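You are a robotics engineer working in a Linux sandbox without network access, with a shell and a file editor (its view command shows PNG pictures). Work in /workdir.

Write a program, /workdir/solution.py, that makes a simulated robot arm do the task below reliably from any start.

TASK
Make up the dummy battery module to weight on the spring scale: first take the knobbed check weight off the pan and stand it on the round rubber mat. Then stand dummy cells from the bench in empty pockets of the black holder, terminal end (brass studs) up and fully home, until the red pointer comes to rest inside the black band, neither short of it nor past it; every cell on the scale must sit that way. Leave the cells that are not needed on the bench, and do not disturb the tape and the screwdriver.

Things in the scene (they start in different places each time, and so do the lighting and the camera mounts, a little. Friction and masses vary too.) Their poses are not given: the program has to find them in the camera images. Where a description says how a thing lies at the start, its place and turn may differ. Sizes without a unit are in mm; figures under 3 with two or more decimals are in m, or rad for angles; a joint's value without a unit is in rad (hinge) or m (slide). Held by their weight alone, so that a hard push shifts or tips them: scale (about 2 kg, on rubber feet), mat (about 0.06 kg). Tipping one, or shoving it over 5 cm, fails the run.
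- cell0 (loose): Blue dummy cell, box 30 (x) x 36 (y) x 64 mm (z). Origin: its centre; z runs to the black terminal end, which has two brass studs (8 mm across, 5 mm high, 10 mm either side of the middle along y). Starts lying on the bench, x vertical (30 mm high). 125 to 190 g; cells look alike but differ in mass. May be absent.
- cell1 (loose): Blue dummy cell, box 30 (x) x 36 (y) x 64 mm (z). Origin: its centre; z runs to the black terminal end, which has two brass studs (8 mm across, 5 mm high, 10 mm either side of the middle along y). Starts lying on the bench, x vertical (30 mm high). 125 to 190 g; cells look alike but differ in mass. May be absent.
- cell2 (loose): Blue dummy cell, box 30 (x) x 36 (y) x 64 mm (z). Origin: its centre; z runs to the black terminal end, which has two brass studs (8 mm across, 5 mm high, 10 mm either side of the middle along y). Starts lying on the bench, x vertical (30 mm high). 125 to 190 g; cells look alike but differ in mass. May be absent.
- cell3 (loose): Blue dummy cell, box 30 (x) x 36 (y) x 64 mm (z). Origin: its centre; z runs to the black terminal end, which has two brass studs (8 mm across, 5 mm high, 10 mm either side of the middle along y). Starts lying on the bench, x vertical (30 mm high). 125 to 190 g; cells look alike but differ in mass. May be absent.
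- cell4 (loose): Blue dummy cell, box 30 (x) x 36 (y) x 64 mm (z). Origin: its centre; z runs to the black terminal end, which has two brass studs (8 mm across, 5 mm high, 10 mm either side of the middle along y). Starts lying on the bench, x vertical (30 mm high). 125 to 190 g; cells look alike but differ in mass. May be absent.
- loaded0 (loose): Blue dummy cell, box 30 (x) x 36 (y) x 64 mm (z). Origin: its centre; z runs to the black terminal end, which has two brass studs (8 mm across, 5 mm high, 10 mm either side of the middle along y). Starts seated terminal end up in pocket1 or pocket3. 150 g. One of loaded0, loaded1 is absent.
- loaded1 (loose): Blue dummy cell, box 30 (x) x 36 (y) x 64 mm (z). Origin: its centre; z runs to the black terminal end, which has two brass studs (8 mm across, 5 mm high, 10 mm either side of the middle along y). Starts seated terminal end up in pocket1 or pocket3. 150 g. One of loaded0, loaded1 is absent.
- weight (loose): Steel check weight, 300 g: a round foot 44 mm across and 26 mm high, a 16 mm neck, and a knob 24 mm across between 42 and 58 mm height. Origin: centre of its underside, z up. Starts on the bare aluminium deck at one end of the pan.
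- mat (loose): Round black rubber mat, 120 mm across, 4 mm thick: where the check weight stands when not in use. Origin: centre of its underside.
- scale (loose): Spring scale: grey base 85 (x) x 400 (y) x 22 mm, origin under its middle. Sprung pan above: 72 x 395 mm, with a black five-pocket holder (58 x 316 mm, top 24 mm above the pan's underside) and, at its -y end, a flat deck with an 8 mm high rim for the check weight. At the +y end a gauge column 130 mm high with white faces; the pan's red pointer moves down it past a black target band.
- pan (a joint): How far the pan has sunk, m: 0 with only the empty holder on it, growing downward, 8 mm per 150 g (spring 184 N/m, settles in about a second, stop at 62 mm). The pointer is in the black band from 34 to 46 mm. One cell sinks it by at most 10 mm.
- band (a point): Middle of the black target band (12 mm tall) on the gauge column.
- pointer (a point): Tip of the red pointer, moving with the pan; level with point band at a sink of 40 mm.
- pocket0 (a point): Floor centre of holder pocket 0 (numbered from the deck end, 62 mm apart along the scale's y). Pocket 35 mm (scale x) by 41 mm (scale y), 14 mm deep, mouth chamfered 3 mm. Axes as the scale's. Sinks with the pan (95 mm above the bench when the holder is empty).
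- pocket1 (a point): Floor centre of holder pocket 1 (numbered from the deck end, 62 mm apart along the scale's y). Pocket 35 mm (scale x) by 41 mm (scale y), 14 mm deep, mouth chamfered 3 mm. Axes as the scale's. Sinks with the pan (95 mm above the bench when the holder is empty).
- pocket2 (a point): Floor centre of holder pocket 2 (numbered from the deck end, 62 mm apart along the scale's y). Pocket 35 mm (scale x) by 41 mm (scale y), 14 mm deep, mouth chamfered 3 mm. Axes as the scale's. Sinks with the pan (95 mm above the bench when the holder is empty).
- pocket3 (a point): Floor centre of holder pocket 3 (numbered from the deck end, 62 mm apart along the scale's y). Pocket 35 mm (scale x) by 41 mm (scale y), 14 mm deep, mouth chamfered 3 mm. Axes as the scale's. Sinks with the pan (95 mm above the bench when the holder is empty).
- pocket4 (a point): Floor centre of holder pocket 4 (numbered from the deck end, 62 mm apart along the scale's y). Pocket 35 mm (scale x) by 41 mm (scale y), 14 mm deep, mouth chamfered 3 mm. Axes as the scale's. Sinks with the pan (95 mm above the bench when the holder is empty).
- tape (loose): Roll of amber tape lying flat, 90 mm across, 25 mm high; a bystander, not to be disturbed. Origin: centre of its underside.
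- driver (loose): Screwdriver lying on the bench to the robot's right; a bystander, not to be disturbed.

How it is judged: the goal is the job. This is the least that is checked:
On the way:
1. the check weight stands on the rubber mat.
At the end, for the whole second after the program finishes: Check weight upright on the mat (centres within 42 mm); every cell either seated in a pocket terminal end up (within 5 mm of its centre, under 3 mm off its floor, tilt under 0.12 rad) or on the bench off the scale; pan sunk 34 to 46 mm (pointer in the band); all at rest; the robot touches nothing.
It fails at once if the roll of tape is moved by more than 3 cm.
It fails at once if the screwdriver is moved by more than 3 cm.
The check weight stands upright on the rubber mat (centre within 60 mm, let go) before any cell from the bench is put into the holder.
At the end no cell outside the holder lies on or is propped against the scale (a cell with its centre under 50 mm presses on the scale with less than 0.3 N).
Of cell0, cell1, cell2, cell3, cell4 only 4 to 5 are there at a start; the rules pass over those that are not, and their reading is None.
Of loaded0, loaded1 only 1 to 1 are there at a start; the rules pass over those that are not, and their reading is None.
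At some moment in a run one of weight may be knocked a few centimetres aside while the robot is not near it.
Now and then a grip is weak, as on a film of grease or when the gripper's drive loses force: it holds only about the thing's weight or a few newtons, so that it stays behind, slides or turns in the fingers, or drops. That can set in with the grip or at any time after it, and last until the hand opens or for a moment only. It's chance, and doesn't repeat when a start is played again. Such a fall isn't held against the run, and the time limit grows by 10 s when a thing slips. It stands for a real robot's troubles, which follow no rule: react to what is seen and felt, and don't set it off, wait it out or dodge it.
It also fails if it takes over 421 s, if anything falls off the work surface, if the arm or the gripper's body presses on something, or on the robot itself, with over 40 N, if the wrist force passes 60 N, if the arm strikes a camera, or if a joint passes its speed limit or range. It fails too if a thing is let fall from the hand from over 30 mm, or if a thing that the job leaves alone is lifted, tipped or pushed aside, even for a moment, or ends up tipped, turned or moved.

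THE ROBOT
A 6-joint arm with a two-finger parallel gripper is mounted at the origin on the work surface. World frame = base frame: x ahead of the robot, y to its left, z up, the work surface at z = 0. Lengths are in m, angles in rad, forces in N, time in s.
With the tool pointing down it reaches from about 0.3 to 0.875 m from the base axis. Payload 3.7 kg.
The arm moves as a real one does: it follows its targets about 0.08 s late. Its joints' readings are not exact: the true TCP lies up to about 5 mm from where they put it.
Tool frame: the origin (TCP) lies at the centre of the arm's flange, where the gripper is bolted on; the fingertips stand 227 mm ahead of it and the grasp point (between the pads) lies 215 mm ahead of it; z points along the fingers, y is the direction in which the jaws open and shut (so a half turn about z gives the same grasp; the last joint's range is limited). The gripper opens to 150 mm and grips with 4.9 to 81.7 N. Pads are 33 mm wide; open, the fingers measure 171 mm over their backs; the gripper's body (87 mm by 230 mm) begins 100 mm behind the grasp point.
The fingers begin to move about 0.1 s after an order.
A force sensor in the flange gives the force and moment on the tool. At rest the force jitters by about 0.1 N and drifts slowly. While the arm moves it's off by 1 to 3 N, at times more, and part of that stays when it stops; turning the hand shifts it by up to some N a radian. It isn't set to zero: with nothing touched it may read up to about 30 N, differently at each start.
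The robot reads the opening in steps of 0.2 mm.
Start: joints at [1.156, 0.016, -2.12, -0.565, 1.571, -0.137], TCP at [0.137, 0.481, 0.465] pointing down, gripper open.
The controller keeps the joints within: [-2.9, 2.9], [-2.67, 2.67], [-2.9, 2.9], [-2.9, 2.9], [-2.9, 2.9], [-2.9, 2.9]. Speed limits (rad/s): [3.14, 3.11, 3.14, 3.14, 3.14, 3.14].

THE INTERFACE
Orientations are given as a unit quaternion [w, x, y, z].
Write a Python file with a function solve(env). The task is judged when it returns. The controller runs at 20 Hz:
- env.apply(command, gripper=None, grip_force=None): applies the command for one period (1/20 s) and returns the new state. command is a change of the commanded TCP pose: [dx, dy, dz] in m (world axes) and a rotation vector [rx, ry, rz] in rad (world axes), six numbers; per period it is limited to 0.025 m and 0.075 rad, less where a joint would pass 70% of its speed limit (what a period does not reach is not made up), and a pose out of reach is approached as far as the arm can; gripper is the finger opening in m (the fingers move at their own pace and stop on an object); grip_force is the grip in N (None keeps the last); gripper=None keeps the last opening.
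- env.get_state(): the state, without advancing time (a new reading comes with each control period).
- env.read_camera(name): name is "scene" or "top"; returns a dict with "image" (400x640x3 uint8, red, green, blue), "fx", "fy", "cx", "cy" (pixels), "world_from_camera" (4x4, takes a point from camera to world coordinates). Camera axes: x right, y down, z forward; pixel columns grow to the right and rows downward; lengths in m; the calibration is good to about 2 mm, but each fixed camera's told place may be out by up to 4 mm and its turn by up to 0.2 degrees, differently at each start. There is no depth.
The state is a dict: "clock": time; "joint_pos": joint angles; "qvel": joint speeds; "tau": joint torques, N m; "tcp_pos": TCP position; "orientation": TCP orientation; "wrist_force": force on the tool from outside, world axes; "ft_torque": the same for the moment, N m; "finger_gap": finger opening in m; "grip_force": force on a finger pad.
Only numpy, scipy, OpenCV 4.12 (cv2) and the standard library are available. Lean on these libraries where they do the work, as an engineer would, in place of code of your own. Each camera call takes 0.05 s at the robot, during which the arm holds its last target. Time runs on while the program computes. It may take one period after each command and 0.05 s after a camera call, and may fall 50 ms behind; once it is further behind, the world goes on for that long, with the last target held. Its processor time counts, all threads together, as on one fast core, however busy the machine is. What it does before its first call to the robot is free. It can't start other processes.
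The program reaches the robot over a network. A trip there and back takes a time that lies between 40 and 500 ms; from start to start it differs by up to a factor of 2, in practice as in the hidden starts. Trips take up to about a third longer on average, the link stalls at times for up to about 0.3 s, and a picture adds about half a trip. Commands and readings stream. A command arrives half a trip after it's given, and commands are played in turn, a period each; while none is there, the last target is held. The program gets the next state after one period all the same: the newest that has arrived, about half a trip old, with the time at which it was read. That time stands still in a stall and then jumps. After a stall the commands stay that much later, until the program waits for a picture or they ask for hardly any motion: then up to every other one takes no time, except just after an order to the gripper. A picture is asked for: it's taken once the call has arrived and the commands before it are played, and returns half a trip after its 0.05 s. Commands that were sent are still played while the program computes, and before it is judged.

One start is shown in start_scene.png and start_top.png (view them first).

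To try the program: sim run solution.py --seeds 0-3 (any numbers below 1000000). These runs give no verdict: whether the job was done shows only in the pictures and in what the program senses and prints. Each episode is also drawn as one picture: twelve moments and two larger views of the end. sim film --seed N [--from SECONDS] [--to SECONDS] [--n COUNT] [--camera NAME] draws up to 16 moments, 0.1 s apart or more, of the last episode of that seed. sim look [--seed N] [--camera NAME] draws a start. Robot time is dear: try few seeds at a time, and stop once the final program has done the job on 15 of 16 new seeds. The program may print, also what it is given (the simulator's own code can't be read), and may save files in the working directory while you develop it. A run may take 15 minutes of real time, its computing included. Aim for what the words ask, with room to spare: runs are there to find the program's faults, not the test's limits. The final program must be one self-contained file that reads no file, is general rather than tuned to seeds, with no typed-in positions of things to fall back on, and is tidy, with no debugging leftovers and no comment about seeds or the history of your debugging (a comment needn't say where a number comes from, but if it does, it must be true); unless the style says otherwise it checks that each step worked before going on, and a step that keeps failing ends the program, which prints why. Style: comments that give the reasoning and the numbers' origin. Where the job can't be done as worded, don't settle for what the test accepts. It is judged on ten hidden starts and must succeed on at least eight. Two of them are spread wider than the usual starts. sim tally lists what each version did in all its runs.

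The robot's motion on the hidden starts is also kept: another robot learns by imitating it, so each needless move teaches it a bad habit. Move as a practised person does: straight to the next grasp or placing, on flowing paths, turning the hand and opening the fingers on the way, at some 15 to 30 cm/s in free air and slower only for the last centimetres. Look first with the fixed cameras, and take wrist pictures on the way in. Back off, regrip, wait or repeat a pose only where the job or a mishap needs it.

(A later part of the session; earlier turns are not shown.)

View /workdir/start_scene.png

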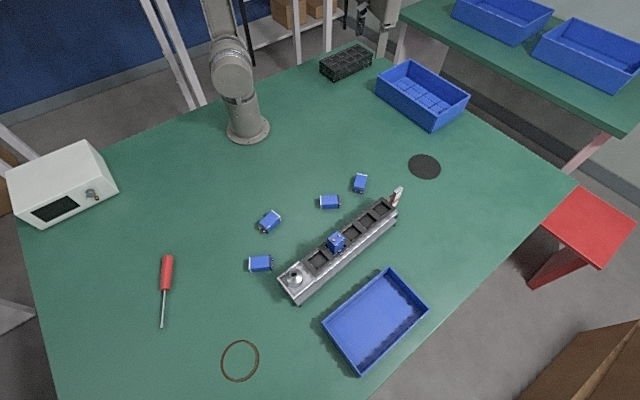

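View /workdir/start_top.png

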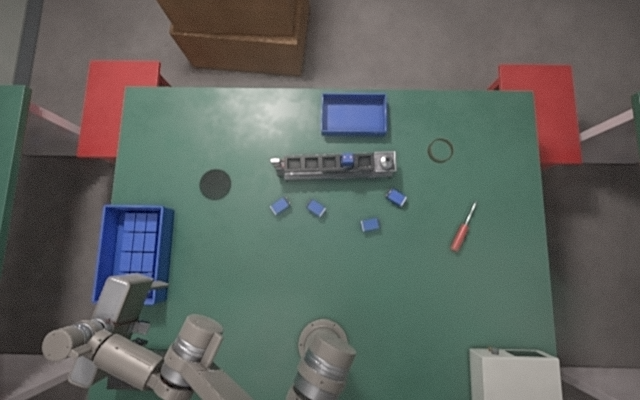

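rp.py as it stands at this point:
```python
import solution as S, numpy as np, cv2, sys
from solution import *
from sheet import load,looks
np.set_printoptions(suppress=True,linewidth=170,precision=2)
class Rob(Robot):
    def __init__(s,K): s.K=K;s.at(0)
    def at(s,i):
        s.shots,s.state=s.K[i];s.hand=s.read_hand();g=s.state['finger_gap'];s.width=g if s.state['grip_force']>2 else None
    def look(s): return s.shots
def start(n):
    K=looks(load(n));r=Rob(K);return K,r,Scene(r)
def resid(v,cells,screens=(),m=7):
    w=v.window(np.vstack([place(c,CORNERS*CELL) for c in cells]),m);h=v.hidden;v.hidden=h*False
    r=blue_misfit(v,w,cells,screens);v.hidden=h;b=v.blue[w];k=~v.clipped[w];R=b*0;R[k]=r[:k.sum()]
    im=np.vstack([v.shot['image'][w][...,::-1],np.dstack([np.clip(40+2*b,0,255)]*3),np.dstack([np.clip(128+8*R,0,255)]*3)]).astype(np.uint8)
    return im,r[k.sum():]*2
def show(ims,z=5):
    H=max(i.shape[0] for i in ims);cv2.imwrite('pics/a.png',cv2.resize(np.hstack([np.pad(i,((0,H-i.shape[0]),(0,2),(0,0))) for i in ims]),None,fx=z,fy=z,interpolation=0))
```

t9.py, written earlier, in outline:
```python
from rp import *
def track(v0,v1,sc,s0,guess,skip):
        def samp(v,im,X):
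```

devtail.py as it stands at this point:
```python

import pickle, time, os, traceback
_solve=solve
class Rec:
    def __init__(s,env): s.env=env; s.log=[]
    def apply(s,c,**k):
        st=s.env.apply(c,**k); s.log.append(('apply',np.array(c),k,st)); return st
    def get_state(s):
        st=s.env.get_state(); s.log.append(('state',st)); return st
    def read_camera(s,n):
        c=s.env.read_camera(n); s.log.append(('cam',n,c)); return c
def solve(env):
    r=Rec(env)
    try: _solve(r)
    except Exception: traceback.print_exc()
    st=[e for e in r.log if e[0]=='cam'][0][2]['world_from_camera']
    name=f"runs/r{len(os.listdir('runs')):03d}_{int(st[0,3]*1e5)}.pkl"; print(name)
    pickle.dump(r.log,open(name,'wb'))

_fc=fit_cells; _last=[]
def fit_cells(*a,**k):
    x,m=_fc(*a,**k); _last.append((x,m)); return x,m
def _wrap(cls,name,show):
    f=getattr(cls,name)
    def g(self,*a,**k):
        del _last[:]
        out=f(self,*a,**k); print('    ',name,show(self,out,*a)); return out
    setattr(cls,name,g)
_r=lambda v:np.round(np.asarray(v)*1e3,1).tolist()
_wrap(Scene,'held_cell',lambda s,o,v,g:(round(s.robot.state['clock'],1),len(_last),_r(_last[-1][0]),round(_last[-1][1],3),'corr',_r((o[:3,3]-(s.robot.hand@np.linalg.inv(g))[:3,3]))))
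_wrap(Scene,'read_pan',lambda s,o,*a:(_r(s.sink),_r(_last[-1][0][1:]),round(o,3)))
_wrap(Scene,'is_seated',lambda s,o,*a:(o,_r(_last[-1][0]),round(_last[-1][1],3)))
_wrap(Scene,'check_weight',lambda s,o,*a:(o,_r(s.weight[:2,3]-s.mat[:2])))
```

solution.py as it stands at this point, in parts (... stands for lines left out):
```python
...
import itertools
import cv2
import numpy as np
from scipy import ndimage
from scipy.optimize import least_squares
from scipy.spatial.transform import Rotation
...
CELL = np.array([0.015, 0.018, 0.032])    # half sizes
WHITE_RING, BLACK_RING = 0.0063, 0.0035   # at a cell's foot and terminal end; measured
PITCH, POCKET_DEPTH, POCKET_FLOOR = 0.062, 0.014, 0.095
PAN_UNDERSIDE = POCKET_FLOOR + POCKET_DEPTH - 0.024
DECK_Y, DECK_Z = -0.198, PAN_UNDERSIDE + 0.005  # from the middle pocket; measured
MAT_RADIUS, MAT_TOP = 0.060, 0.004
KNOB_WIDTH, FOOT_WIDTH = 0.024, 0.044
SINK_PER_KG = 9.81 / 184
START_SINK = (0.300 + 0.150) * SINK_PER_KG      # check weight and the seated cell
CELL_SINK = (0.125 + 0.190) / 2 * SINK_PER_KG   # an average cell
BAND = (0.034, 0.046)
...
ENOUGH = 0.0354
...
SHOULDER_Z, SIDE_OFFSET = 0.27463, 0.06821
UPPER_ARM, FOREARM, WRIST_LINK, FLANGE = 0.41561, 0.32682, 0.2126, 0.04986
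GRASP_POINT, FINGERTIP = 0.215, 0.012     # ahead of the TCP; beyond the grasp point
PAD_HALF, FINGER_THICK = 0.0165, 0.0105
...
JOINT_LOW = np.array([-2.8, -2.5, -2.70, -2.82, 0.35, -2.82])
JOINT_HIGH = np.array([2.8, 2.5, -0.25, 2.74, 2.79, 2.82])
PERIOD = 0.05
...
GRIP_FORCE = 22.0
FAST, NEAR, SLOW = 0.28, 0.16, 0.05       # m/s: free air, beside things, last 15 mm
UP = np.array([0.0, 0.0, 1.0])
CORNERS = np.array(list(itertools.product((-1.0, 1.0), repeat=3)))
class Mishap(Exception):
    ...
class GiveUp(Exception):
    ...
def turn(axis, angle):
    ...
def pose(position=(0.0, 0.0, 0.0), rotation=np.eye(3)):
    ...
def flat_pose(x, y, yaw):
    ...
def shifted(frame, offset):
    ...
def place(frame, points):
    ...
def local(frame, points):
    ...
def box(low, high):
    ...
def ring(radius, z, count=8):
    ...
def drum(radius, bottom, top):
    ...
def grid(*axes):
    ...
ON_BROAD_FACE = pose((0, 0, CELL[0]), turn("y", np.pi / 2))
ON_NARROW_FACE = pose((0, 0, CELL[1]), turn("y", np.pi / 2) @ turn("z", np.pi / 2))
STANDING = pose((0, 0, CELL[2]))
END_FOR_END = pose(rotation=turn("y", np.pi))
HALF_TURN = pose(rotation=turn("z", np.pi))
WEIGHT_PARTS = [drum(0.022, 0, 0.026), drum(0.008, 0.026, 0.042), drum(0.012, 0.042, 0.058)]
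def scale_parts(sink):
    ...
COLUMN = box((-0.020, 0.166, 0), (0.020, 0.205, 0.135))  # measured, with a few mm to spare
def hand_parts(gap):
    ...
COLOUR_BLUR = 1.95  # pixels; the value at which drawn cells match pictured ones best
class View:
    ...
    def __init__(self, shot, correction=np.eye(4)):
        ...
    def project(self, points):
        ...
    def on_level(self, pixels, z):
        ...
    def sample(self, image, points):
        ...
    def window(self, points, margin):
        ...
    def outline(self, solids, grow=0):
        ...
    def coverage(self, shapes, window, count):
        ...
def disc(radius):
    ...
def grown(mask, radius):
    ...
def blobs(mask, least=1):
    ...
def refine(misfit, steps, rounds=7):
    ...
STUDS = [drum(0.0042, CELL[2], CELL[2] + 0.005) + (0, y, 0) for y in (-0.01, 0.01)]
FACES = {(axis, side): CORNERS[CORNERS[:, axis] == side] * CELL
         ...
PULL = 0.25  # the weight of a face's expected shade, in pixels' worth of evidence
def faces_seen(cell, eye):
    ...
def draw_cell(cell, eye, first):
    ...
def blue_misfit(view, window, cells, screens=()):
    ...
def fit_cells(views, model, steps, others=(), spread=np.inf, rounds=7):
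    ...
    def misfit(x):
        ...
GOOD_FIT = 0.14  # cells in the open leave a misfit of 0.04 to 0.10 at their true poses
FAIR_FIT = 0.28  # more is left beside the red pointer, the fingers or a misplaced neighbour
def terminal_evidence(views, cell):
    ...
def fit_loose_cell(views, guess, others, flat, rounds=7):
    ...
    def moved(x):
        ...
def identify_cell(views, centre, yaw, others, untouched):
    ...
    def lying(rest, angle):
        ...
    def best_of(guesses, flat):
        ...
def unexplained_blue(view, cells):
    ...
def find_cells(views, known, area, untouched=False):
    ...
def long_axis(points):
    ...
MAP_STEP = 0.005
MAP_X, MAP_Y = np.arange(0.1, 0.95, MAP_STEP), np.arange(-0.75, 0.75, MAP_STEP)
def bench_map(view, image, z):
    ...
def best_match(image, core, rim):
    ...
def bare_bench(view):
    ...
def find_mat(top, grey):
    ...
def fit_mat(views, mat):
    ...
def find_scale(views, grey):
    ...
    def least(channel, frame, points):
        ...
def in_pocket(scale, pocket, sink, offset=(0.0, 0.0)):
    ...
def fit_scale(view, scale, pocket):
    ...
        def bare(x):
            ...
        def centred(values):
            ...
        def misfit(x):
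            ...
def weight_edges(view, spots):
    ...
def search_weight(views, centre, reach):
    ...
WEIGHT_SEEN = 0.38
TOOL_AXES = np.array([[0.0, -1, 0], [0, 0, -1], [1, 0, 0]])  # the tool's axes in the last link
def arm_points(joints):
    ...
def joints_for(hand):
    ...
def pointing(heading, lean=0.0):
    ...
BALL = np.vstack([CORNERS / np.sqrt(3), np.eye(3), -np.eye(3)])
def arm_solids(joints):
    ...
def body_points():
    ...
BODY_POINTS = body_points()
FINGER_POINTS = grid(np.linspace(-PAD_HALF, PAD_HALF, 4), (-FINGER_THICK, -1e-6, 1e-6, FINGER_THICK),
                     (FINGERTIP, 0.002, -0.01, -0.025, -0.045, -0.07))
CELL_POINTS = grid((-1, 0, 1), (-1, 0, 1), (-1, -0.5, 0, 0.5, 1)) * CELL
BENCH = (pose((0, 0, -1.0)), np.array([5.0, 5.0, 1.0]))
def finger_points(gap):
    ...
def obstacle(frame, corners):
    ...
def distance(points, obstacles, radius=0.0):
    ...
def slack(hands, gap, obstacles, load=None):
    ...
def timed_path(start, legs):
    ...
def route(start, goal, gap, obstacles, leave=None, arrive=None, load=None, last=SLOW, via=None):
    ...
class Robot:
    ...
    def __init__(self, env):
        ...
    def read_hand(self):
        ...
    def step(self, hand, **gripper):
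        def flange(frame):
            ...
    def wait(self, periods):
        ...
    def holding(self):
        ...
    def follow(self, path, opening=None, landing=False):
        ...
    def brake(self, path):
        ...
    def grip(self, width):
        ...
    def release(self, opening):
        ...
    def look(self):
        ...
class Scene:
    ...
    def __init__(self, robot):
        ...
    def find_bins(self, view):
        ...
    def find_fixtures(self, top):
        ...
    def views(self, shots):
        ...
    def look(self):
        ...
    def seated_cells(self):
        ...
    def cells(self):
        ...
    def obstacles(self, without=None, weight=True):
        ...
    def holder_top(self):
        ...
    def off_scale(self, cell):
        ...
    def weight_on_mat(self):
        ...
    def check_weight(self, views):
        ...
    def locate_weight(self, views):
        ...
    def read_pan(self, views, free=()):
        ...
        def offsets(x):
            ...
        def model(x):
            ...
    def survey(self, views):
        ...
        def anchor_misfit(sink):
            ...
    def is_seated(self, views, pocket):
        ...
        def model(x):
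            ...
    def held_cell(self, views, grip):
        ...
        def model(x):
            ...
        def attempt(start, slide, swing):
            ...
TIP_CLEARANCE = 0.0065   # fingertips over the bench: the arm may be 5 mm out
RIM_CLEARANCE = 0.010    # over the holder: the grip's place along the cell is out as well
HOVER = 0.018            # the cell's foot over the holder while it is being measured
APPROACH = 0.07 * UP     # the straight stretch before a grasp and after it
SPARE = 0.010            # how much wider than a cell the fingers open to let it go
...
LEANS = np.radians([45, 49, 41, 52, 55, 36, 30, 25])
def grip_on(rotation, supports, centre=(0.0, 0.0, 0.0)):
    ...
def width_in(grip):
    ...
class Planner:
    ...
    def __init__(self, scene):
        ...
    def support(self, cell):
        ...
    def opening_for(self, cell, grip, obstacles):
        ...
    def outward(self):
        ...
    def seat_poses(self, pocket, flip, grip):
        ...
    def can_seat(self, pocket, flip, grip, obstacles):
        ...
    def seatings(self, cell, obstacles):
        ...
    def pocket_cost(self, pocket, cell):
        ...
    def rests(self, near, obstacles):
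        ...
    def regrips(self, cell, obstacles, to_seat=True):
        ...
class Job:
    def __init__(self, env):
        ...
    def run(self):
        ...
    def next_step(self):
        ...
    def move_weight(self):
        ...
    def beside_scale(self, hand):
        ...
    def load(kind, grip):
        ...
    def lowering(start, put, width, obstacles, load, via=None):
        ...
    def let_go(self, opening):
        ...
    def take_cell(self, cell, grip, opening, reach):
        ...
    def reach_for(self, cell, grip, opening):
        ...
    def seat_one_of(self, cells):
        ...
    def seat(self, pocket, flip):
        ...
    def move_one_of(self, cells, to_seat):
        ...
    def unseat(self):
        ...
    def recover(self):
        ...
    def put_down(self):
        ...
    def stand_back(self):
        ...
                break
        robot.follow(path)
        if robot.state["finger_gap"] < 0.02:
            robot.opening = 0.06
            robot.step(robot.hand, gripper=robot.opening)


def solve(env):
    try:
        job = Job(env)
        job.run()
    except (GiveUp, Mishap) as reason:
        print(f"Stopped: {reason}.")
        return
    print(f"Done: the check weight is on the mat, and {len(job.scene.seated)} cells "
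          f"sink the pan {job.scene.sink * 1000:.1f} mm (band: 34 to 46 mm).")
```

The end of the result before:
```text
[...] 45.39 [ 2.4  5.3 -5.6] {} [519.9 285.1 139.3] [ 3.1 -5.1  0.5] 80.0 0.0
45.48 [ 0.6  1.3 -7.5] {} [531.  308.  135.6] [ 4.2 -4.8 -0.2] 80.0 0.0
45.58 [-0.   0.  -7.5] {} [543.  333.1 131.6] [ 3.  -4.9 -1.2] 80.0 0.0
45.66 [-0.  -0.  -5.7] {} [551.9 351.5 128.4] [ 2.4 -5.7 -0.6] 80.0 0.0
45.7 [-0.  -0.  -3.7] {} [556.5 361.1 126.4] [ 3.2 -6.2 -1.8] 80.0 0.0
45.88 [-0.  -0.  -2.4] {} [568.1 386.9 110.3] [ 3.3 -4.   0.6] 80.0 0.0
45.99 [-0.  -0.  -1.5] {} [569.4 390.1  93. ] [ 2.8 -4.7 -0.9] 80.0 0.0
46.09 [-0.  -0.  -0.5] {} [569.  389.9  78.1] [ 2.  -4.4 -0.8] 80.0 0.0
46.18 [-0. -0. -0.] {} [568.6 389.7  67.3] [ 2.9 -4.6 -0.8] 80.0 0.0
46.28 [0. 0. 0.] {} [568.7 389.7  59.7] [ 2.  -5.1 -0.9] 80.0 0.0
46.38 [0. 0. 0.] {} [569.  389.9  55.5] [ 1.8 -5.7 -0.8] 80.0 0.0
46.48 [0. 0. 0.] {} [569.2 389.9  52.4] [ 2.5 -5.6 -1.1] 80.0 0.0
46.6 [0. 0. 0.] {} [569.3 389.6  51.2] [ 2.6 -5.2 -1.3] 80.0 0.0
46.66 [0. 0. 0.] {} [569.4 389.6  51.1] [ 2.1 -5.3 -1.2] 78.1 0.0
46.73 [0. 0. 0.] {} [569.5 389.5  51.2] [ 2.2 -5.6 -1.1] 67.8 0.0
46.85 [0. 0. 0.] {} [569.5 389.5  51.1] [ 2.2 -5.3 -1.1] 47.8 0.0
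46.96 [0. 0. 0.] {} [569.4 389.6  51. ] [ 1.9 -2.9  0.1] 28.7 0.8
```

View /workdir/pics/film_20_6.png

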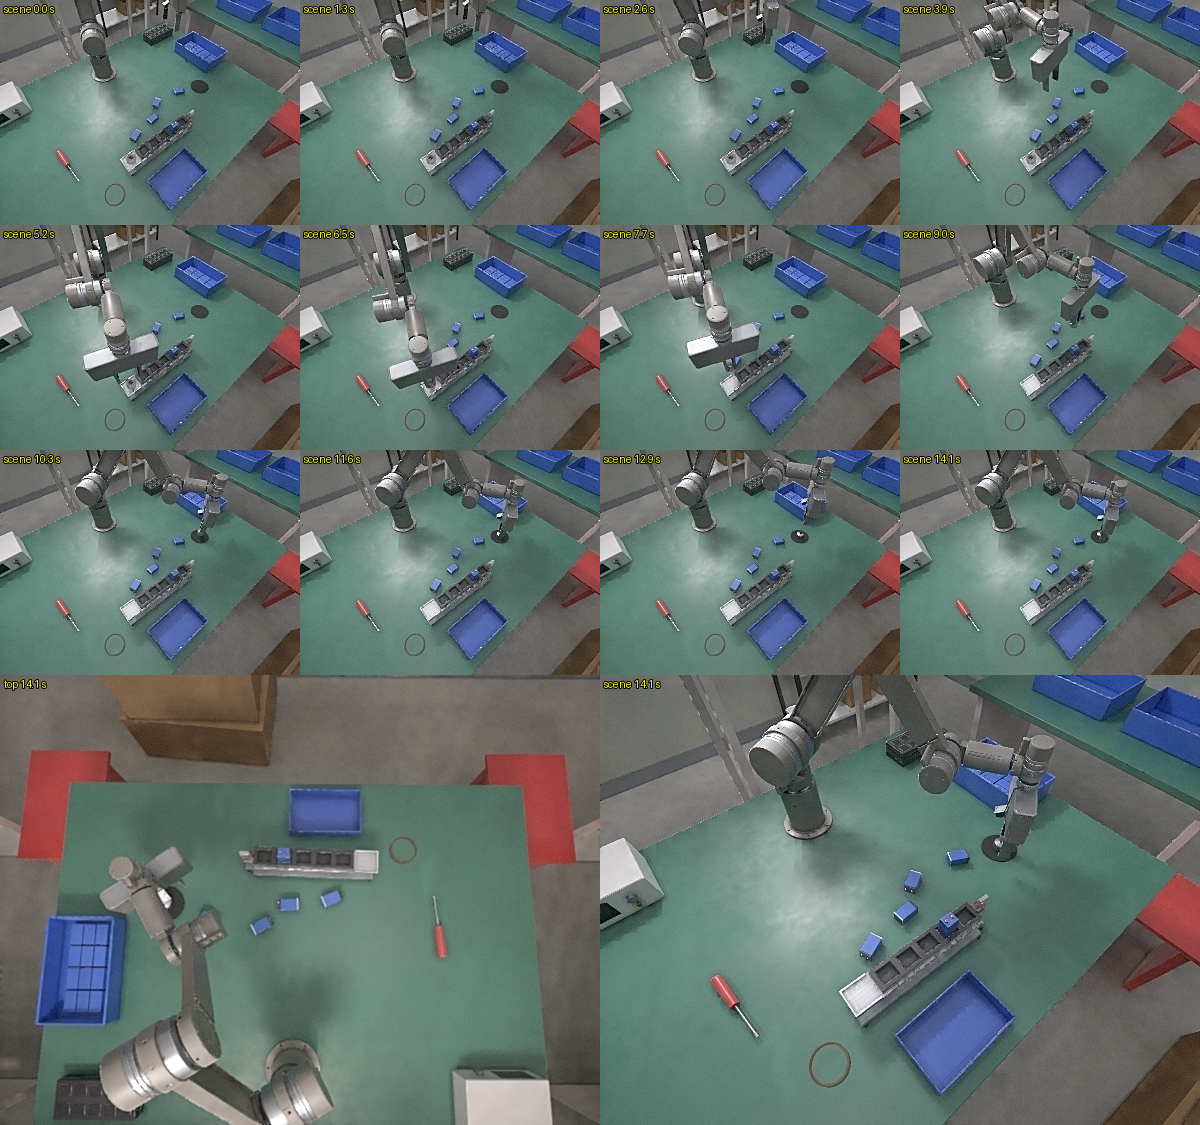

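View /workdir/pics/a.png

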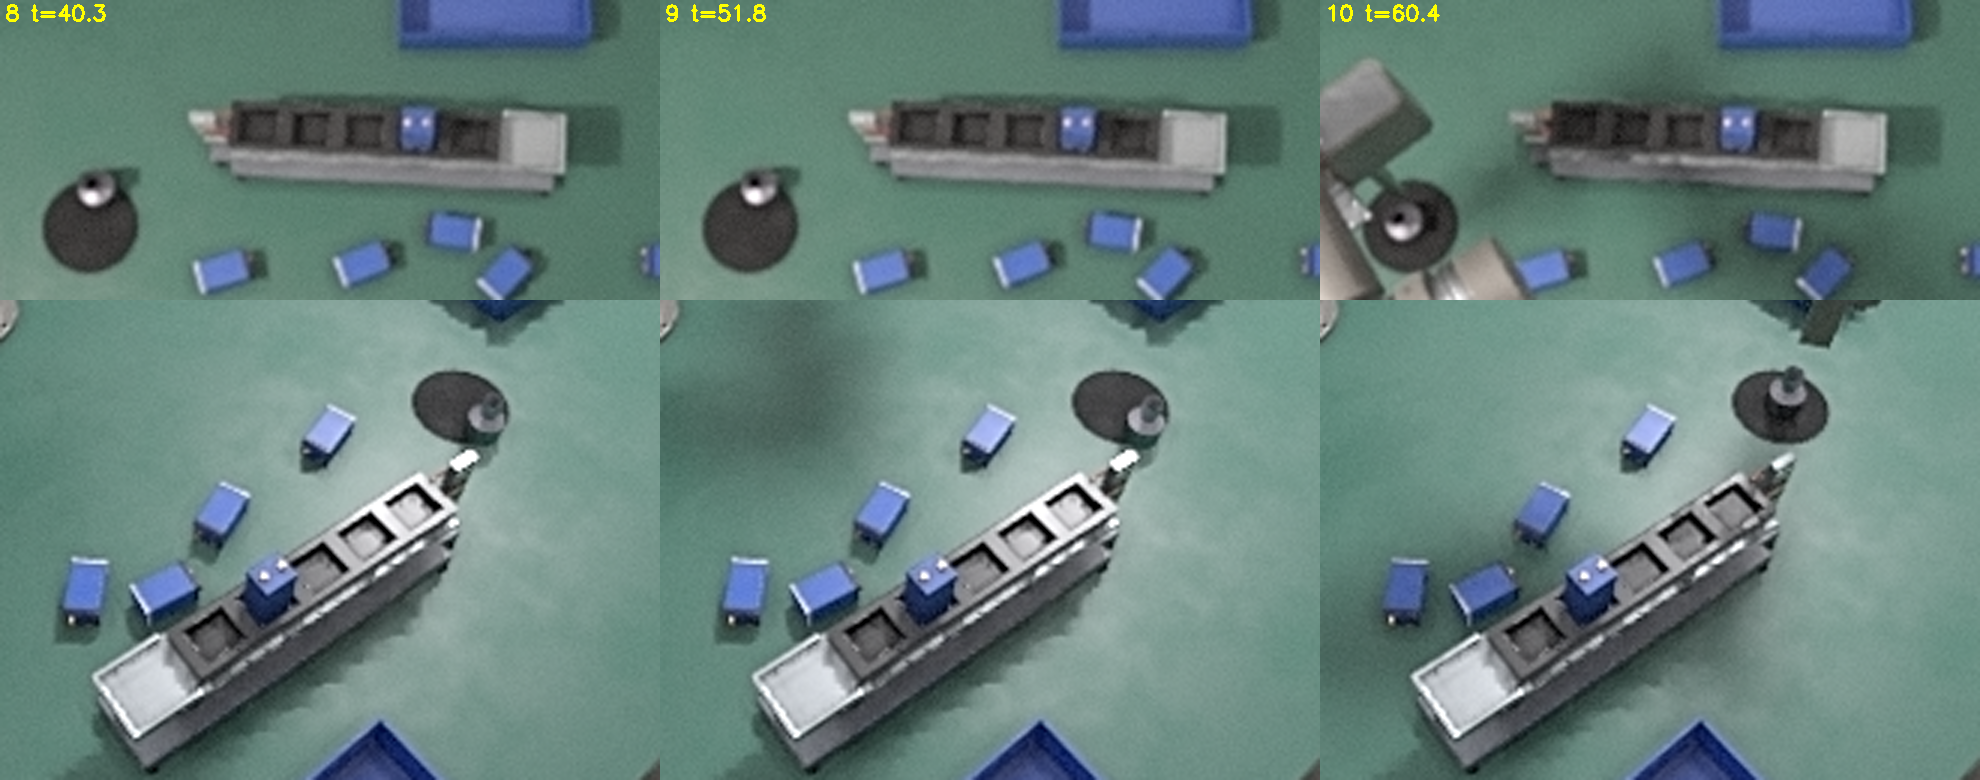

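```bash
cd /workdir; python3 - <<'E'
s=open('devtail.py').read()
a=s.index("def solve(env):");b=s.index("_fc=fit_cells")
s=s[:a]+'''def solve(env):
    r=Rec(env)
    try: _solve(r)
    except Exception: traceback.print_exc()
    finally:
        st=[e for e in r.log if e[0]=='cam'][0][2]['world_from_camera']
        name=f"runs/r{len(os.listdir('runs')):03d}_{int(st[0,3]*1e5)}.pkl"; print(name)
        pickle.dump(r.log,open(name,'wb'))

'''+s[b:]
open('devtail.py','w').write(s)
E
ls runs; (cat solution.py devtail.py; echo "
_m=Job.move_weight
def _mw(j): _m(j); raise GiveUp('test ends')
Job.move_weight=_mw") > part.py; sim run part.py --seeds 6-6
cat > t13.py <<'E'
from rp import *
n=sys.argv[1];K,r,sc=start(n);r.at(1);V=sc.look();ims=[]
for v in V:
    print(search_weight([v],sc.mat,.009),search_weight([v],sc.mat,.066),sc.mat,v.sample(np.float32(v.hidden),WEIGHT_PARTS[0]+sc.mat).mean())
    w=v.window(drum(.09,0,.06)+sc.mat,3);ims.append(v.shot['image'][w][...,::-1])
show(ims,9)
E
python3 t13.py $(( $(ls runs | wc -l) - 1 ))
```

View /workdir/pics/a.png

```text
r000_32182.pkl
r001_31646.pkl
r002_30679.pkl
r003_32972.pkl
r004_30743.pkl
r005_31570.pkl
seed 6: ran (14.46 s, 0.54 s of it while the program computed)
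  peaks (forces smoothed over 0.04 s; joint_speed as a share of its limit): {'wrist_N': 3.89, 'joint_speed': 0.25}
  printed:
         check_weight (True, [-2.0, -3.0])
         read_pan (7.0, [0.1, -0.5], np.float64(0.064))
    Stopped: test ends.
    runs/r006_34375.pkl
seed 6 drawn, picture: /workdir/pics/film_21_6.png
1 run
(np.float64(0.9383321386799848), array([0.52, 0.43, 0.  ])) (np.float64(0.9383321386799879), array([0.52, 0.43, 0.  ])) [0.52 0.43 0.  ] 0.19631031
(np.float64(0.4787578245149963), array([0.51, 0.42, 0.  ])) (np.float64(0.4787578245149963), array([0.51, 0.42, 0.  ])) [0.52 0.43 0.  ] 0.0
```

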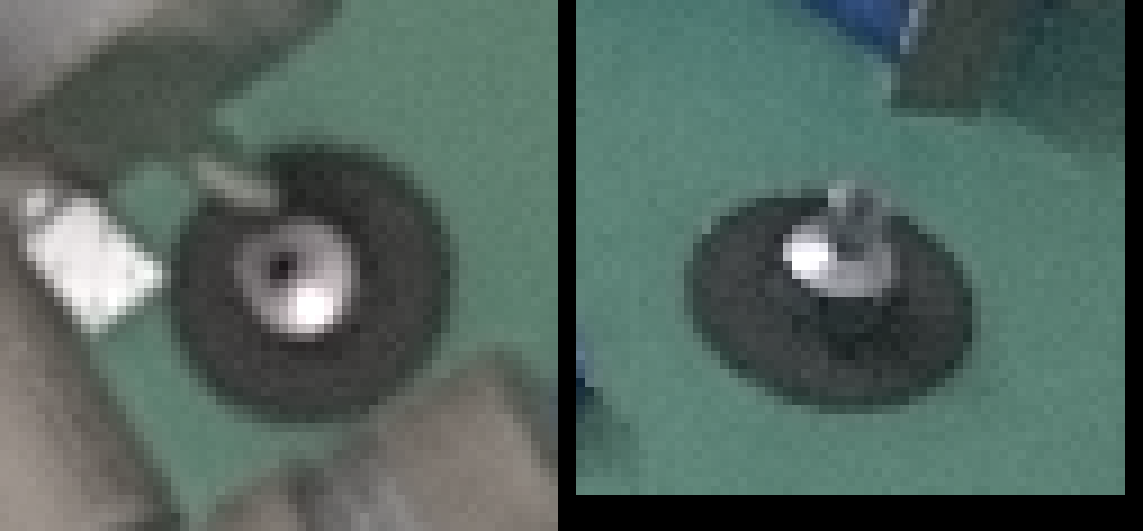

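```bash
cd /workdir; cat > t14.py <<'E'
from rp import *
def edges(view,spots,ref,mode):
    lg=lambda v:np.log(cv2.GaussianBlur(v.bright,(0,0),0.6)+30)
    image=lg(view)-(lg(ref) if mode else 0)
    slope=np.dstack([cv2.Sobel(image,cv2.CV_32F,1,0),cv2.Sobel(image,cv2.CV_32F,0,1)])/8
    middle=spots.mean(0);sight=(view.eye-middle)[:2];base=ring(.022,0,24)
    rims=np.vstack([ring(.022,.026,24),base[base[:,:2]@sight>0],ring(.011,.056,12)])
    if mode>=2: rims=np.vstack([ring(.022,.026,32),base[base[:,:2]@sight>0][::2],ring(.011,.056,8)])
    t=view.project(middle+rims+np.cross(UP,rims)*.01)-view.project(middle+rims);t/=np.linalg.norm(t,axis=1,keepdims=True)
    P=spots[:,None]+rims;du,dv=view.sample(slope[...,0],P),view.sample(slope[...,1],P)
    ac=np.abs(du*t[:,1]-dv*t[:,0]);al=np.abs(du*t[:,0]+dv*t[:,1])
    return np.tanh((ac-al)/(.06 if mode<3 else .15)).mean(1)
for n in range(7):
    K,r,sc=start(n);V0=sc.look();off=grid(*[np.arange(-.075,.076,.003)]*2,[0]);sp=sc.mat+off
    for i in range(1,len(K),max(1,len(K)//5)):
        r.at(i);V=sc.look();row=[]
        for mode in (0,1,2,3):
            E=[edges(v,sp,v0,mode) for v,v0 in zip(V,V0)];E.append((E[0]+E[1])/2)
            for e in E:
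                b=e.argmax();far=np.linalg.norm(off-off[b],axis=1)>.015
                row.append(f"{e[b]:.2f}/{e[far].max():.2f}"+(f"({off[b,0]*1e3:3.0f},{off[b,1]*1e3:3.0f})" if mode in(0,3) else ''))
            row.append('|')
        print(n,i,[int(100*v.sample(np.float32(v.hidden),WEIGHT_PARTS[0]+sp[b]).mean()) for v in V],' '.join(row))
E
python3 t14.py
```

```text
0 1 [75, 0] 0.74/0.47(  6,  3) 0.59/0.44(  0,  3) 0.63/0.40(  6,  3) | 0.74/0.39 0.68/0.37 0.71/0.21 | 0.76/0.45 0.73/0.35 0.73/0.25 | 0.61/0.34(  6,  3) 0.56/0.21(  3,  3) 0.57/0.18(  3,  3) |
0 3 [0, 0] 0.74/0.35(  9,  3) 0.57/0.48(  0,  3) 0.62/0.35(  6,  3) | 0.72/0.31 0.67/0.38 0.69/0.22 | 0.78/0.36 0.74/0.40 0.74/0.24 | 0.59/0.23(  6,  3) 0.56/0.25(  3,  3) 0.55/0.16(  3,  3) |
0 5 [0, 0] 0.73/0.36(  9,  3) 0.57/0.44(  0,  6) 0.61/0.32(  6,  3) | 0.72/0.35 0.68/0.33 0.68/0.21 | 0.78/0.41 0.75/0.36 0.72/0.26 | 0.61/0.25(  6,  3) 0.56/0.22(  0,  6) 0.55/0.17(  3,  3) |
0 7 [0, 0] 0.77/0.45( 18,-33) 0.65/0.36( 12,-36) 0.66/0.30( 18,-33) | 0.82/0.32 0.59/0.38 0.67/0.22 | 0.85/0.34 0.68/0.46 0.72/0.28 | 0.64/0.21( 18,-33) 0.52/0.27( 12,-33) 0.56/0.15( 15,-33) |
0 9 [0, 0] 0.75/0.45( 18,-33) 0.65/0.34( 12,-36) 0.67/0.30( 18,-33) | 0.82/0.34 0.58/0.37 0.68/0.21 | 0.85/0.34 0.69/0.42 0.73/0.24 | 0.64/0.20( 18,-33) 0.52/0.25( 12,-33) 0.56/0.14( 15,-33) |
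1 1 [31, 0] 0.76/0.63(  3,  3) 0.73/0.49(  3,  0) 0.74/0.43(  3,  3) | 0.78/0.50 0.68/0.36 0.73/0.25 | 0.82/0.50 0.73/0.44 0.77/0.25 | 0.66/0.38(  3,  3) 0.61/0.32(  3,  3) 0.64/0.19(  3,  3) |
1 2 [0, 0] 0.80/0.59(  3,  3) 0.72/0.51(  3,  0) 0.74/0.39(  3,  3) | 0.82/0.37 0.63/0.38 0.72/0.24 | 0.85/0.36 0.73/0.47 0.78/0.22 | 0.68/0.25(  3,  3) 0.60/0.36(  3,  3) 0.64/0.17(  3,  3) |
1 3 [0, 0] 0.77/0.60(  3,  3) 0.72/0.50(  3,  0) 0.73/0.41(  3,  3) | 0.79/0.37 0.64/0.37 0.72/0.24 | 0.82/0.35 0.73/0.45 0.76/0.23 | 0.66/0.24(  3,  3) 0.59/0.32(  3,  0) 0.62/0.15(  3,  3) |
1 4 [0, 0] 0.79/0.53(  3,  3) 0.71/0.52(  3,  0) 0.75/0.37(  3,  3) | 0.81/0.37 0.67/0.39 0.74/0.22 | 0.85/0.35 0.74/0.48 0.80/0.23 | 0.67/0.21(  3,  3) 0.61/0.34(  3,  3) 0.64/0.15(  3,  3) |
1 5 [0, 0] 0.77/0.53(  3,  3) 0.74/0.50(  3,  0) 0.74/0.38(  3,  3) | 0.79/0.36 0.67/0.38 0.73/0.25 | 0.84/0.36 0.73/0.47 0.78/0.22 | 0.66/0.21(  3,  3) 0.62/0.32(  3,  3) 0.64/0.15(  3,  3) |
1 6 [0, 0] 0.76/0.58(  3,  3) 0.76/0.54(  3,  0) 0.74/0.41(  3,  3) | 0.78/0.35 0.69/0.38 0.73/0.24 | 0.82/0.36 0.73/0.49 0.77/0.21 | 0.66/0.22(  3,  3) 0.61/0.35(  3,  3) 0.63/0.15(  3,  3) |
1 7 [0, 0] 0.61/0.49( 24,-15) 0.73/0.40( 33,-18) 0.65/0.35( 30,-15) | 0.72/0.33 0.65/0.35 0.69/0.24 | 0.80/0.35 0.71/0.44 0.75/0.22 | 0.59/0.20( 30,-15) 0.58/0.28( 30,-15) 0.59/0.15( 30,-15) |
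1 8 [29, 0] 0.80/0.61(  0,  3) 0.64/0.48(  0,  0) 0.71/0.41(  0,  3) | 0.81/0.50 0.68/0.35 0.71/0.25 | 0.87/0.52 0.71/0.40 0.76/0.27 | 0.71/0.38(  0,  3) 0.55/0.29( -3,  3) 0.63/0.19(  0,  3) |
2 1 [64, 0] 0.77/0.50(  3,  6) 0.54/0.43(  0,  0) 0.62/0.36(  0,  0) | 0.77/0.53 0.74/0.34 0.74/0.31 | 0.81/0.56 0.83/0.38 0.82/0.35 | 0.65/0.38(  0,  3) 0.67/0.24(  0,  3) 0.66/0.24(  0,  3) |
2 2 [0, 0] 0.79/0.37(  3,  6) 0.60/0.41(  0,  0) 0.66/0.36(  0,  0) | 0.78/0.36 0.78/0.34 0.76/0.23 | 0.80/0.41 0.87/0.42 0.84/0.28 | 0.65/0.28(  0,  6) 0.68/0.27(  0,  3) 0.66/0.19(  0,  3) |
2 3 [0, 0] 0.80/0.37(  3,  6) 0.59/0.43(  0,  0) 0.65/0.36(  0,  0) | 0.80/0.39 0.77/0.33 0.75/0.27 | 0.80/0.45 0.86/0.42 0.83/0.32 | 0.65/0.30(  0,  3) 0.68/0.26(  0,  3) 0.67/0.20(  0,  3) |
2 4 [0, 0] 0.78/0.38(  3,  6) 0.59/0.41(  0,  0) 0.66/0.37(  0,  0) | 0.78/0.39 0.77/0.36 0.76/0.26 | 0.81/0.43 0.86/0.41 0.83/0.30 | 0.65/0.30(  0,  0) 0.67/0.26(  0,  3) 0.66/0.21(  0,  3) |
2 5 [0, 0] 0.85/0.40(-18,-21) 0.51/0.44(-21,-27) 0.59/0.31(-21,-24) | 0.84/0.30 0.55/0.34 0.65/0.21 | 0.89/0.27 0.68/0.34 0.74/0.23 | 0.69/0.20(-21,-21) 0.54/0.20(-24,-24) 0.57/0.17(-21,-21) |
2 6 [55, 0] 0.77/0.46(  0,  6) 0.56/0.47(  0,  0) 0.62/0.36(  0,  6) | 0.80/0.50 0.75/0.35 0.73/0.31 | 0.84/0.49 0.78/0.39 0.76/0.32 | 0.65/0.35(  0,  6) 0.62/0.24( -3,  3) 0.63/0.23( -3,  3) |
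2 7 [0, 0] 0.81/0.37(  0,  6) 0.55/0.45( -3,  3) 0.65/0.32( -3,  6) | 0.83/0.35 0.78/0.36 0.77/0.24 | 0.86/0.38 0.80/0.41 0.81/0.27 | 0.66/0.25( -3,  3) 0.63/0.24( -3,  3) 0.65/0.19( -3,  3) |
2 8 [0, 0] 0.81/0.38(  0,  6) 0.57/0.45(  0,  0) 0.64/0.34(  0,  6) | 0.83/0.36 0.77/0.37 0.76/0.23 | 0.87/0.40 0.81/0.41 0.80/0.27 | 0.66/0.26(  0,  6) 0.63/0.24( -3,  3) 0.65/0.19( -3,  3) |
3 1 [36, 0] 0.70/0.65(-27,-27) 0.70/0.42(  6, -3) 0.59/0.42(  9,  0) | 0.63/0.39 0.68/0.33 0.59/0.29 | 0.67/0.48 0.71/0.35 0.65/0.28 | 0.53/0.33(  9,  3) 0.58/0.21(  9, -3) 0.53/0.17(  9,  0) |
3 3 [0, 0] 0.72/0.66(-30,-24) 0.71/0.43(  6, -3) 0.59/0.48(  6, -3) | 0.65/0.42 0.72/0.35 0.58/0.26 | 0.67/0.46 0.73/0.28 0.63/0.29 | 0.54/0.28(  9,  3) 0.59/0.17(  9, -3) 0.53/0.18(  6,  0) |
3 5 [87, 0] 0.43/0.39( 12,-36) 0.58/0.41(-24, -3) 0.41/0.33(-24, -3) | 0.46/0.36 0.72/0.39 0.49/0.31 | 0.50/0.38 0.75/0.36 0.52/0.35 | 0.37/0.26(-30,-30) 0.62/0.23(-24, -3) 0.43/0.22(-24, -3) |
3 7 [0, 0] 0.73/0.44(-24,  0) 0.59/0.41(-27, -6) 0.59/0.32(-24,  0) | 0.76/0.40 0.72/0.39 0.67/0.25 | 0.78/0.38 0.71/0.35 0.70/0.25 | 0.60/0.25(-24,  0) 0.60/0.24(-24, -6) 0.59/0.16(-24, -3) |
3 9 [0, 0] 0.71/0.45(-24,  0) 0.61/0.44(-27, -6) 0.59/0.32(-24, -3) | 0.74/0.40 0.71/0.41 0.65/0.26 | 0.75/0.39 0.70/0.36 0.69/0.25 | 0.59/0.26(-24,  0) 0.60/0.23(-24, -6) 0.59/0.16(-24, -3) |
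4 1 [30, 0] 0.90/0.43(  3,  6) 0.60/0.41(  0,  3) 0.70/0.31(  3,  3) | 0.89/0.39 0.56/0.34 0.63/0.26 | 0.90/0.39 0.67/0.41 0.71/0.29 | 0.70/0.22(  3,  3) 0.54/0.22( -3,  3) 0.55/0.17(  0,  0) |
4 6 [0, 0] 0.90/0.34(  3,  6) 0.57/0.41(  0,  3) 0.69/0.33(  3,  3) | 0.90/0.34 0.56/0.34 0.63/0.27 | 0.93/0.37 0.68/0.38 0.70/0.32 | 0.73/0.25(  3,  3) 0.53/0.22( -3,  3) 0.55/0.20(  3,  3) |
4 11 [0, 0] 0.91/0.36(  3,  6) 0.60/0.42(  0,  3) 0.71/0.32(  3,  3) | 0.90/0.35 0.57/0.33 0.64/0.24 | 0.92/0.36 0.68/0.35 0.70/0.30 | 0.71/0.23(  3,  3) 0.53/0.20( -3,  3) 0.55/0.19(  0,  0) |
4 16 [0, 0] 0.90/0.35(  3,  6) 0.58/0.45(  0,  3) 0.71/0.32(  3,  3) | 0.90/0.34 0.55/0.33 0.65/0.25 | 0.91/0.38 0.67/0.35 0.72/0.32 | 0.72/0.24(  3,  3) 0.53/0.21( -3,  3) 0.56/0.19(  3,  3) |
4 21 [0, 0] 0.90/0.37(  3,  3) 0.52/0.45(  3,  0) 0.67/0.33(  3,  3) | 0.89/0.36 0.52/0.34 0.63/0.34 | 0.92/0.39 0.61/0.41 0.71/0.34 | 0.73/0.26(  3,  3) 0.46/0.23(  0,  0) 0.55/0.20(  3,  3) |
4 26 [0, 0] 0.90/0.35(  3,  6) 0.58/0.40( -3,  0) 0.70/0.31(  3,  3) | 0.89/0.36 0.56/0.33 0.64/0.28 | 0.92/0.41 0.68/0.36 0.71/0.34 | 0.72/0.26(  3,  3) 0.54/0.21( -3,  3) 0.56/0.21(  0,  3) |
5 1 [24, 0] 0.73/0.43(  3,  0) 0.68/0.38(  0,  0) 0.70/0.29(  0,  0) | 0.72/0.43 0.68/0.35 0.67/0.27 | 0.77/0.44 0.74/0.40 0.73/0.35 | 0.60/0.29(  0,  0) 0.59/0.24(  3,  0) 0.59/0.23(  0,  0) |
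5 6 [0, 0] 0.76/0.34( 42, -9) 0.63/0.34( 42,-15) 0.65/0.29( 42,-15) | 0.74/0.45 0.66/0.31 0.66/0.27 | 0.75/0.45 0.72/0.30 0.70/0.25 | 0.57/0.32( 42, -9) 0.60/0.21( 45,-12) 0.54/0.15( 42,-12) |
5 11 [0, 0] 0.39/0.30(-42, 15) 0.65/0.53(  0,  0) 0.42/0.26(  3,  3) | 0.44/0.39 0.78/0.45 0.53/0.34 | 0.42/0.41 0.84/0.57 0.56/0.37 | 0.31/0.29( 24,-27) 0.68/0.46(  0,  6) 0.46/0.27(  0,  3) |
5 16 [0, 0] 0.76/0.45(  0,  3) 0.68/0.47(  3,  0) 0.69/0.35(  0,  3) | 0.74/0.40 0.86/0.38 0.78/0.24 | 0.79/0.41 0.90/0.50 0.81/0.28 | 0.64/0.26(  0,  3) 0.70/0.33(  0,  6) 0.66/0.18(  0,  3) |
5 21 [0, 0] 0.78/0.49(  0,  3) 0.71/0.47(  3,  0) 0.70/0.35(  0,  3) | 0.74/0.39 0.85/0.36 0.78/0.25 | 0.80/0.36 0.89/0.47 0.81/0.26 | 0.64/0.24(  0,  3) 0.70/0.32(  0,  6) 0.65/0.17(  0,  3) |
5 26 [0, 0] 0.78/0.46(  0,  3) 0.66/0.45(  3, -3) 0.68/0.35(  0,  3) | 0.74/0.37 0.82/0.36 0.76/0.24 | 0.79/0.39 0.88/0.49 0.80/0.28 | 0.64/0.26(  0,  3) 0.69/0.33(  0,  6) 0.65/0.19(  0,  3) |
6 1 [18, 0] 0.93/0.42(  0,  0) 0.47/0.46( -3, -3) 0.65/0.32( -3,  0) | 0.94/0.38 0.51/0.35 0.65/0.29 | 0.96/0.44 0.63/0.40 0.76/0.28 | 0.76/0.31(  0,  0) 0.55/0.24( -3, -3) 0.62/0.21(  0, -3) |
```

```bash
cd /workdir; cat > t15.py <<'E'
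from rp import *
from t9 import track
seq={4:[2,1,4],5:[4,3,2]}
def est(sc,V,s,shift,cells=None):
    sp=np.array([np.inf,shift,shift])
    x,m=fit_cells(V,lambda x:([in_pocket(sc.scale,p,s+x[0],o+x[1:3]) for p,o in sc.seated.items()],()),(.002,.001,.001),[],sp)
    return (s+x[0])*1e3
def lum(v0,v1,sc,s0,guess):
    P=grid(np.arange(-.019,.0191,.001),np.arange(-.022,.0221,.001),[CELL[2]+.001])
    hp=lambda v:ndimage.spline_filter((lambda g:cv2.GaussianBlur(g,(0,0),.8))(np.log(v.bright+30)))
    def samp(v,im,s):
        u=v.project(place(in_pocket(sc.scale,sc.anchor,s),P));return ndimage.map_coordinates(im,[u[:,1],u[:,0]],prefilter=False)
    a=samp(v0,hp(v0),s0);B=hp(v1);ss=guess+np.arange(-.005,.005,.0001)
    return ss[np.argmax([np.corrcoef(a,samp(v1,B,s))[0,1] for s in ss])]*1e3
for n in (4,5):
    L=load(n);K,r,sc=start(n);V0=sc.look();sc.loose=[];marks=[];k=-1
    for i,e in enumerate(L):
        if e[0]=='cam' and e[1]=='top': k+=1
        if e[0]=='press': marks.append((k,e[1]))
    rows=[];prev=0;todo=list(seq[n]);sc.sink=.008
    for k,s in marks:
        if s<prev:
            r.at(k-1);p=todo.pop(0);sc.seated[p]=np.zeros(2);sc.sink=.008+CELL_SINK*(len(sc.seated)-1);sc.read_pan(sc.look(),[p])
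        prev=s;r.at(k);V=sc.look();tips=place(r.hand,finger_points(.004));true=(DECK_Z-tips[:,2].min());g=true-.002
        rows.append(np.r_[len(sc.seated),true*1e3,np.r_[est(sc,V,g,.0005),est(sc,V,g,.0001),est(sc,V[1:],g,.0001),est(sc,V[:1],g,.0001),lum(V0[1],V[1],sc,START_SINK,g),track(V0[1],V[1],sc,START_SINK,g,0)[0]]-true*1e3])
    R=np.array(rows);print(R);print(R[:,2:].mean(0),R[:,2:].std(0))
E
python3 t15.py
```

```text
[[ 1.   15.23 -2.   -2.02 -2.   -2.63 -1.6  -2.6 ]
 [ 1.   23.22 -2.23 -2.3  -2.29 -2.13 -2.7  -2.2 ]
 [ 1.   30.14 -1.77 -1.97 -1.9  -2.63 -2.5  -2.3 ]
 [ 1.   35.27 -2.06 -2.11 -2.03 -2.63 -2.2  -2.8 ]
 [ 1.   39.57 -2.47 -2.5  -2.48 -2.57 -2.7  -3.  ]
 [ 1.   44.47 -2.29 -2.09 -1.92 -2.8  -2.7  -2.8 ]
 [ 2.   23.16 -1.79 -1.92 -1.87 -2.65 -2.8  -2.  ]
 [ 2.   30.28 -1.38 -2.07 -2.   -2.79 -2.3  -2.  ]
 [ 2.   35.16 -1.63 -1.84 -1.62 -2.92 -2.2  -2.9 ]
 [ 2.   40.35 -1.37 -1.83 -1.87 -1.89 -2.4  -2.8 ]
 [ 2.   45.16 -1.84 -1.98 -1.82 -3.34 -2.7  -2.9 ]
 [ 3.   30.21 -0.61 -1.54 -1.64 -0.78 -2.3  -2.5 ]
 [ 3.   35.19 -1.02 -1.6  -1.54 -2.13 -2.   -2.9 ]
 [ 3.   40.22 -0.99 -1.67 -1.84 -1.34 -2.5  -3.4 ]
 [ 3.   45.19 -1.62 -1.76 -1.67 -2.85 -2.8  -3.  ]
 [ 4.   40.19 -1.57 -2.03 -2.24 -1.16 -2.4  -4.3 ]
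 [ 4.   45.16 -1.67 -1.81 -1.75 -2.3  -3.   -3.8 ]]
[-1.67 -1.94 -1.91 -2.33 -2.46 -2.84] [0.48 0.24 0.24 0.67 0.33 0.58]
[[ 1.   15.19 -1.75 -2.44 -2.48 -3.59 -2.2  -2.2 ]
 [ 1.   23.23 -2.42 -2.61 -2.45 -2.52 -2.1  -2.3 ]
 [ 1.   30.24 -1.22 -2.4  -2.29 -2.87 -2.3  -2.5 ]
 [ 1.   35.26 -2.1  -2.2  -2.26 -1.84 -2.5  -2.6 ]
 [ 1.   39.79 -2.06 -2.36 -2.42 -2.01 -2.3  -2.6 ]
 [ 1.   44.62 -1.73 -2.53 -2.9  -2.29 -3.   -2.6 ]
 [ 2.   23.24 -3.56 -3.8  -3.77 -1.79 -2.   -2.  ]
 [ 2.   30.25 -2.33 -3.05 -3.35 -2.84 -2.6  -2.3 ]
 [ 2.   35.21 -2.83 -3.02 -3.32 -1.73 -2.3  -2.3 ]
 [ 2.   40.27 -3.38 -3.48 -3.88 -1.03 -2.6  -2.3 ]
 [ 2.   45.2  -3.04 -3.35 -4.39 -0.54 -2.3  -2.4 ]
 [ 3.   35.18 -2.42 -2.55 -2.84 -1.45 -2.3  -2.8 ]
 [ 3.   40.27 -2.7  -2.92 -3.18 -1.87 -2.7  -2.7 ]
 [ 3.   45.15 -2.19 -2.61 -3.26 -0.14 -2.4  -2.5 ]
 [ 4.   40.23 -2.65 -3.01 -3.1  -1.63 -1.2  -2.3 ]
 [ 4.   45.17 -2.43 -2.83 -3.52 -1.27 -1.   -2.7 ]]
[-2.43 -2.82 -3.09 -1.84 -2.24 -2.44] [0.59 0.43 0.6  0.85 0.49 0.21]
```

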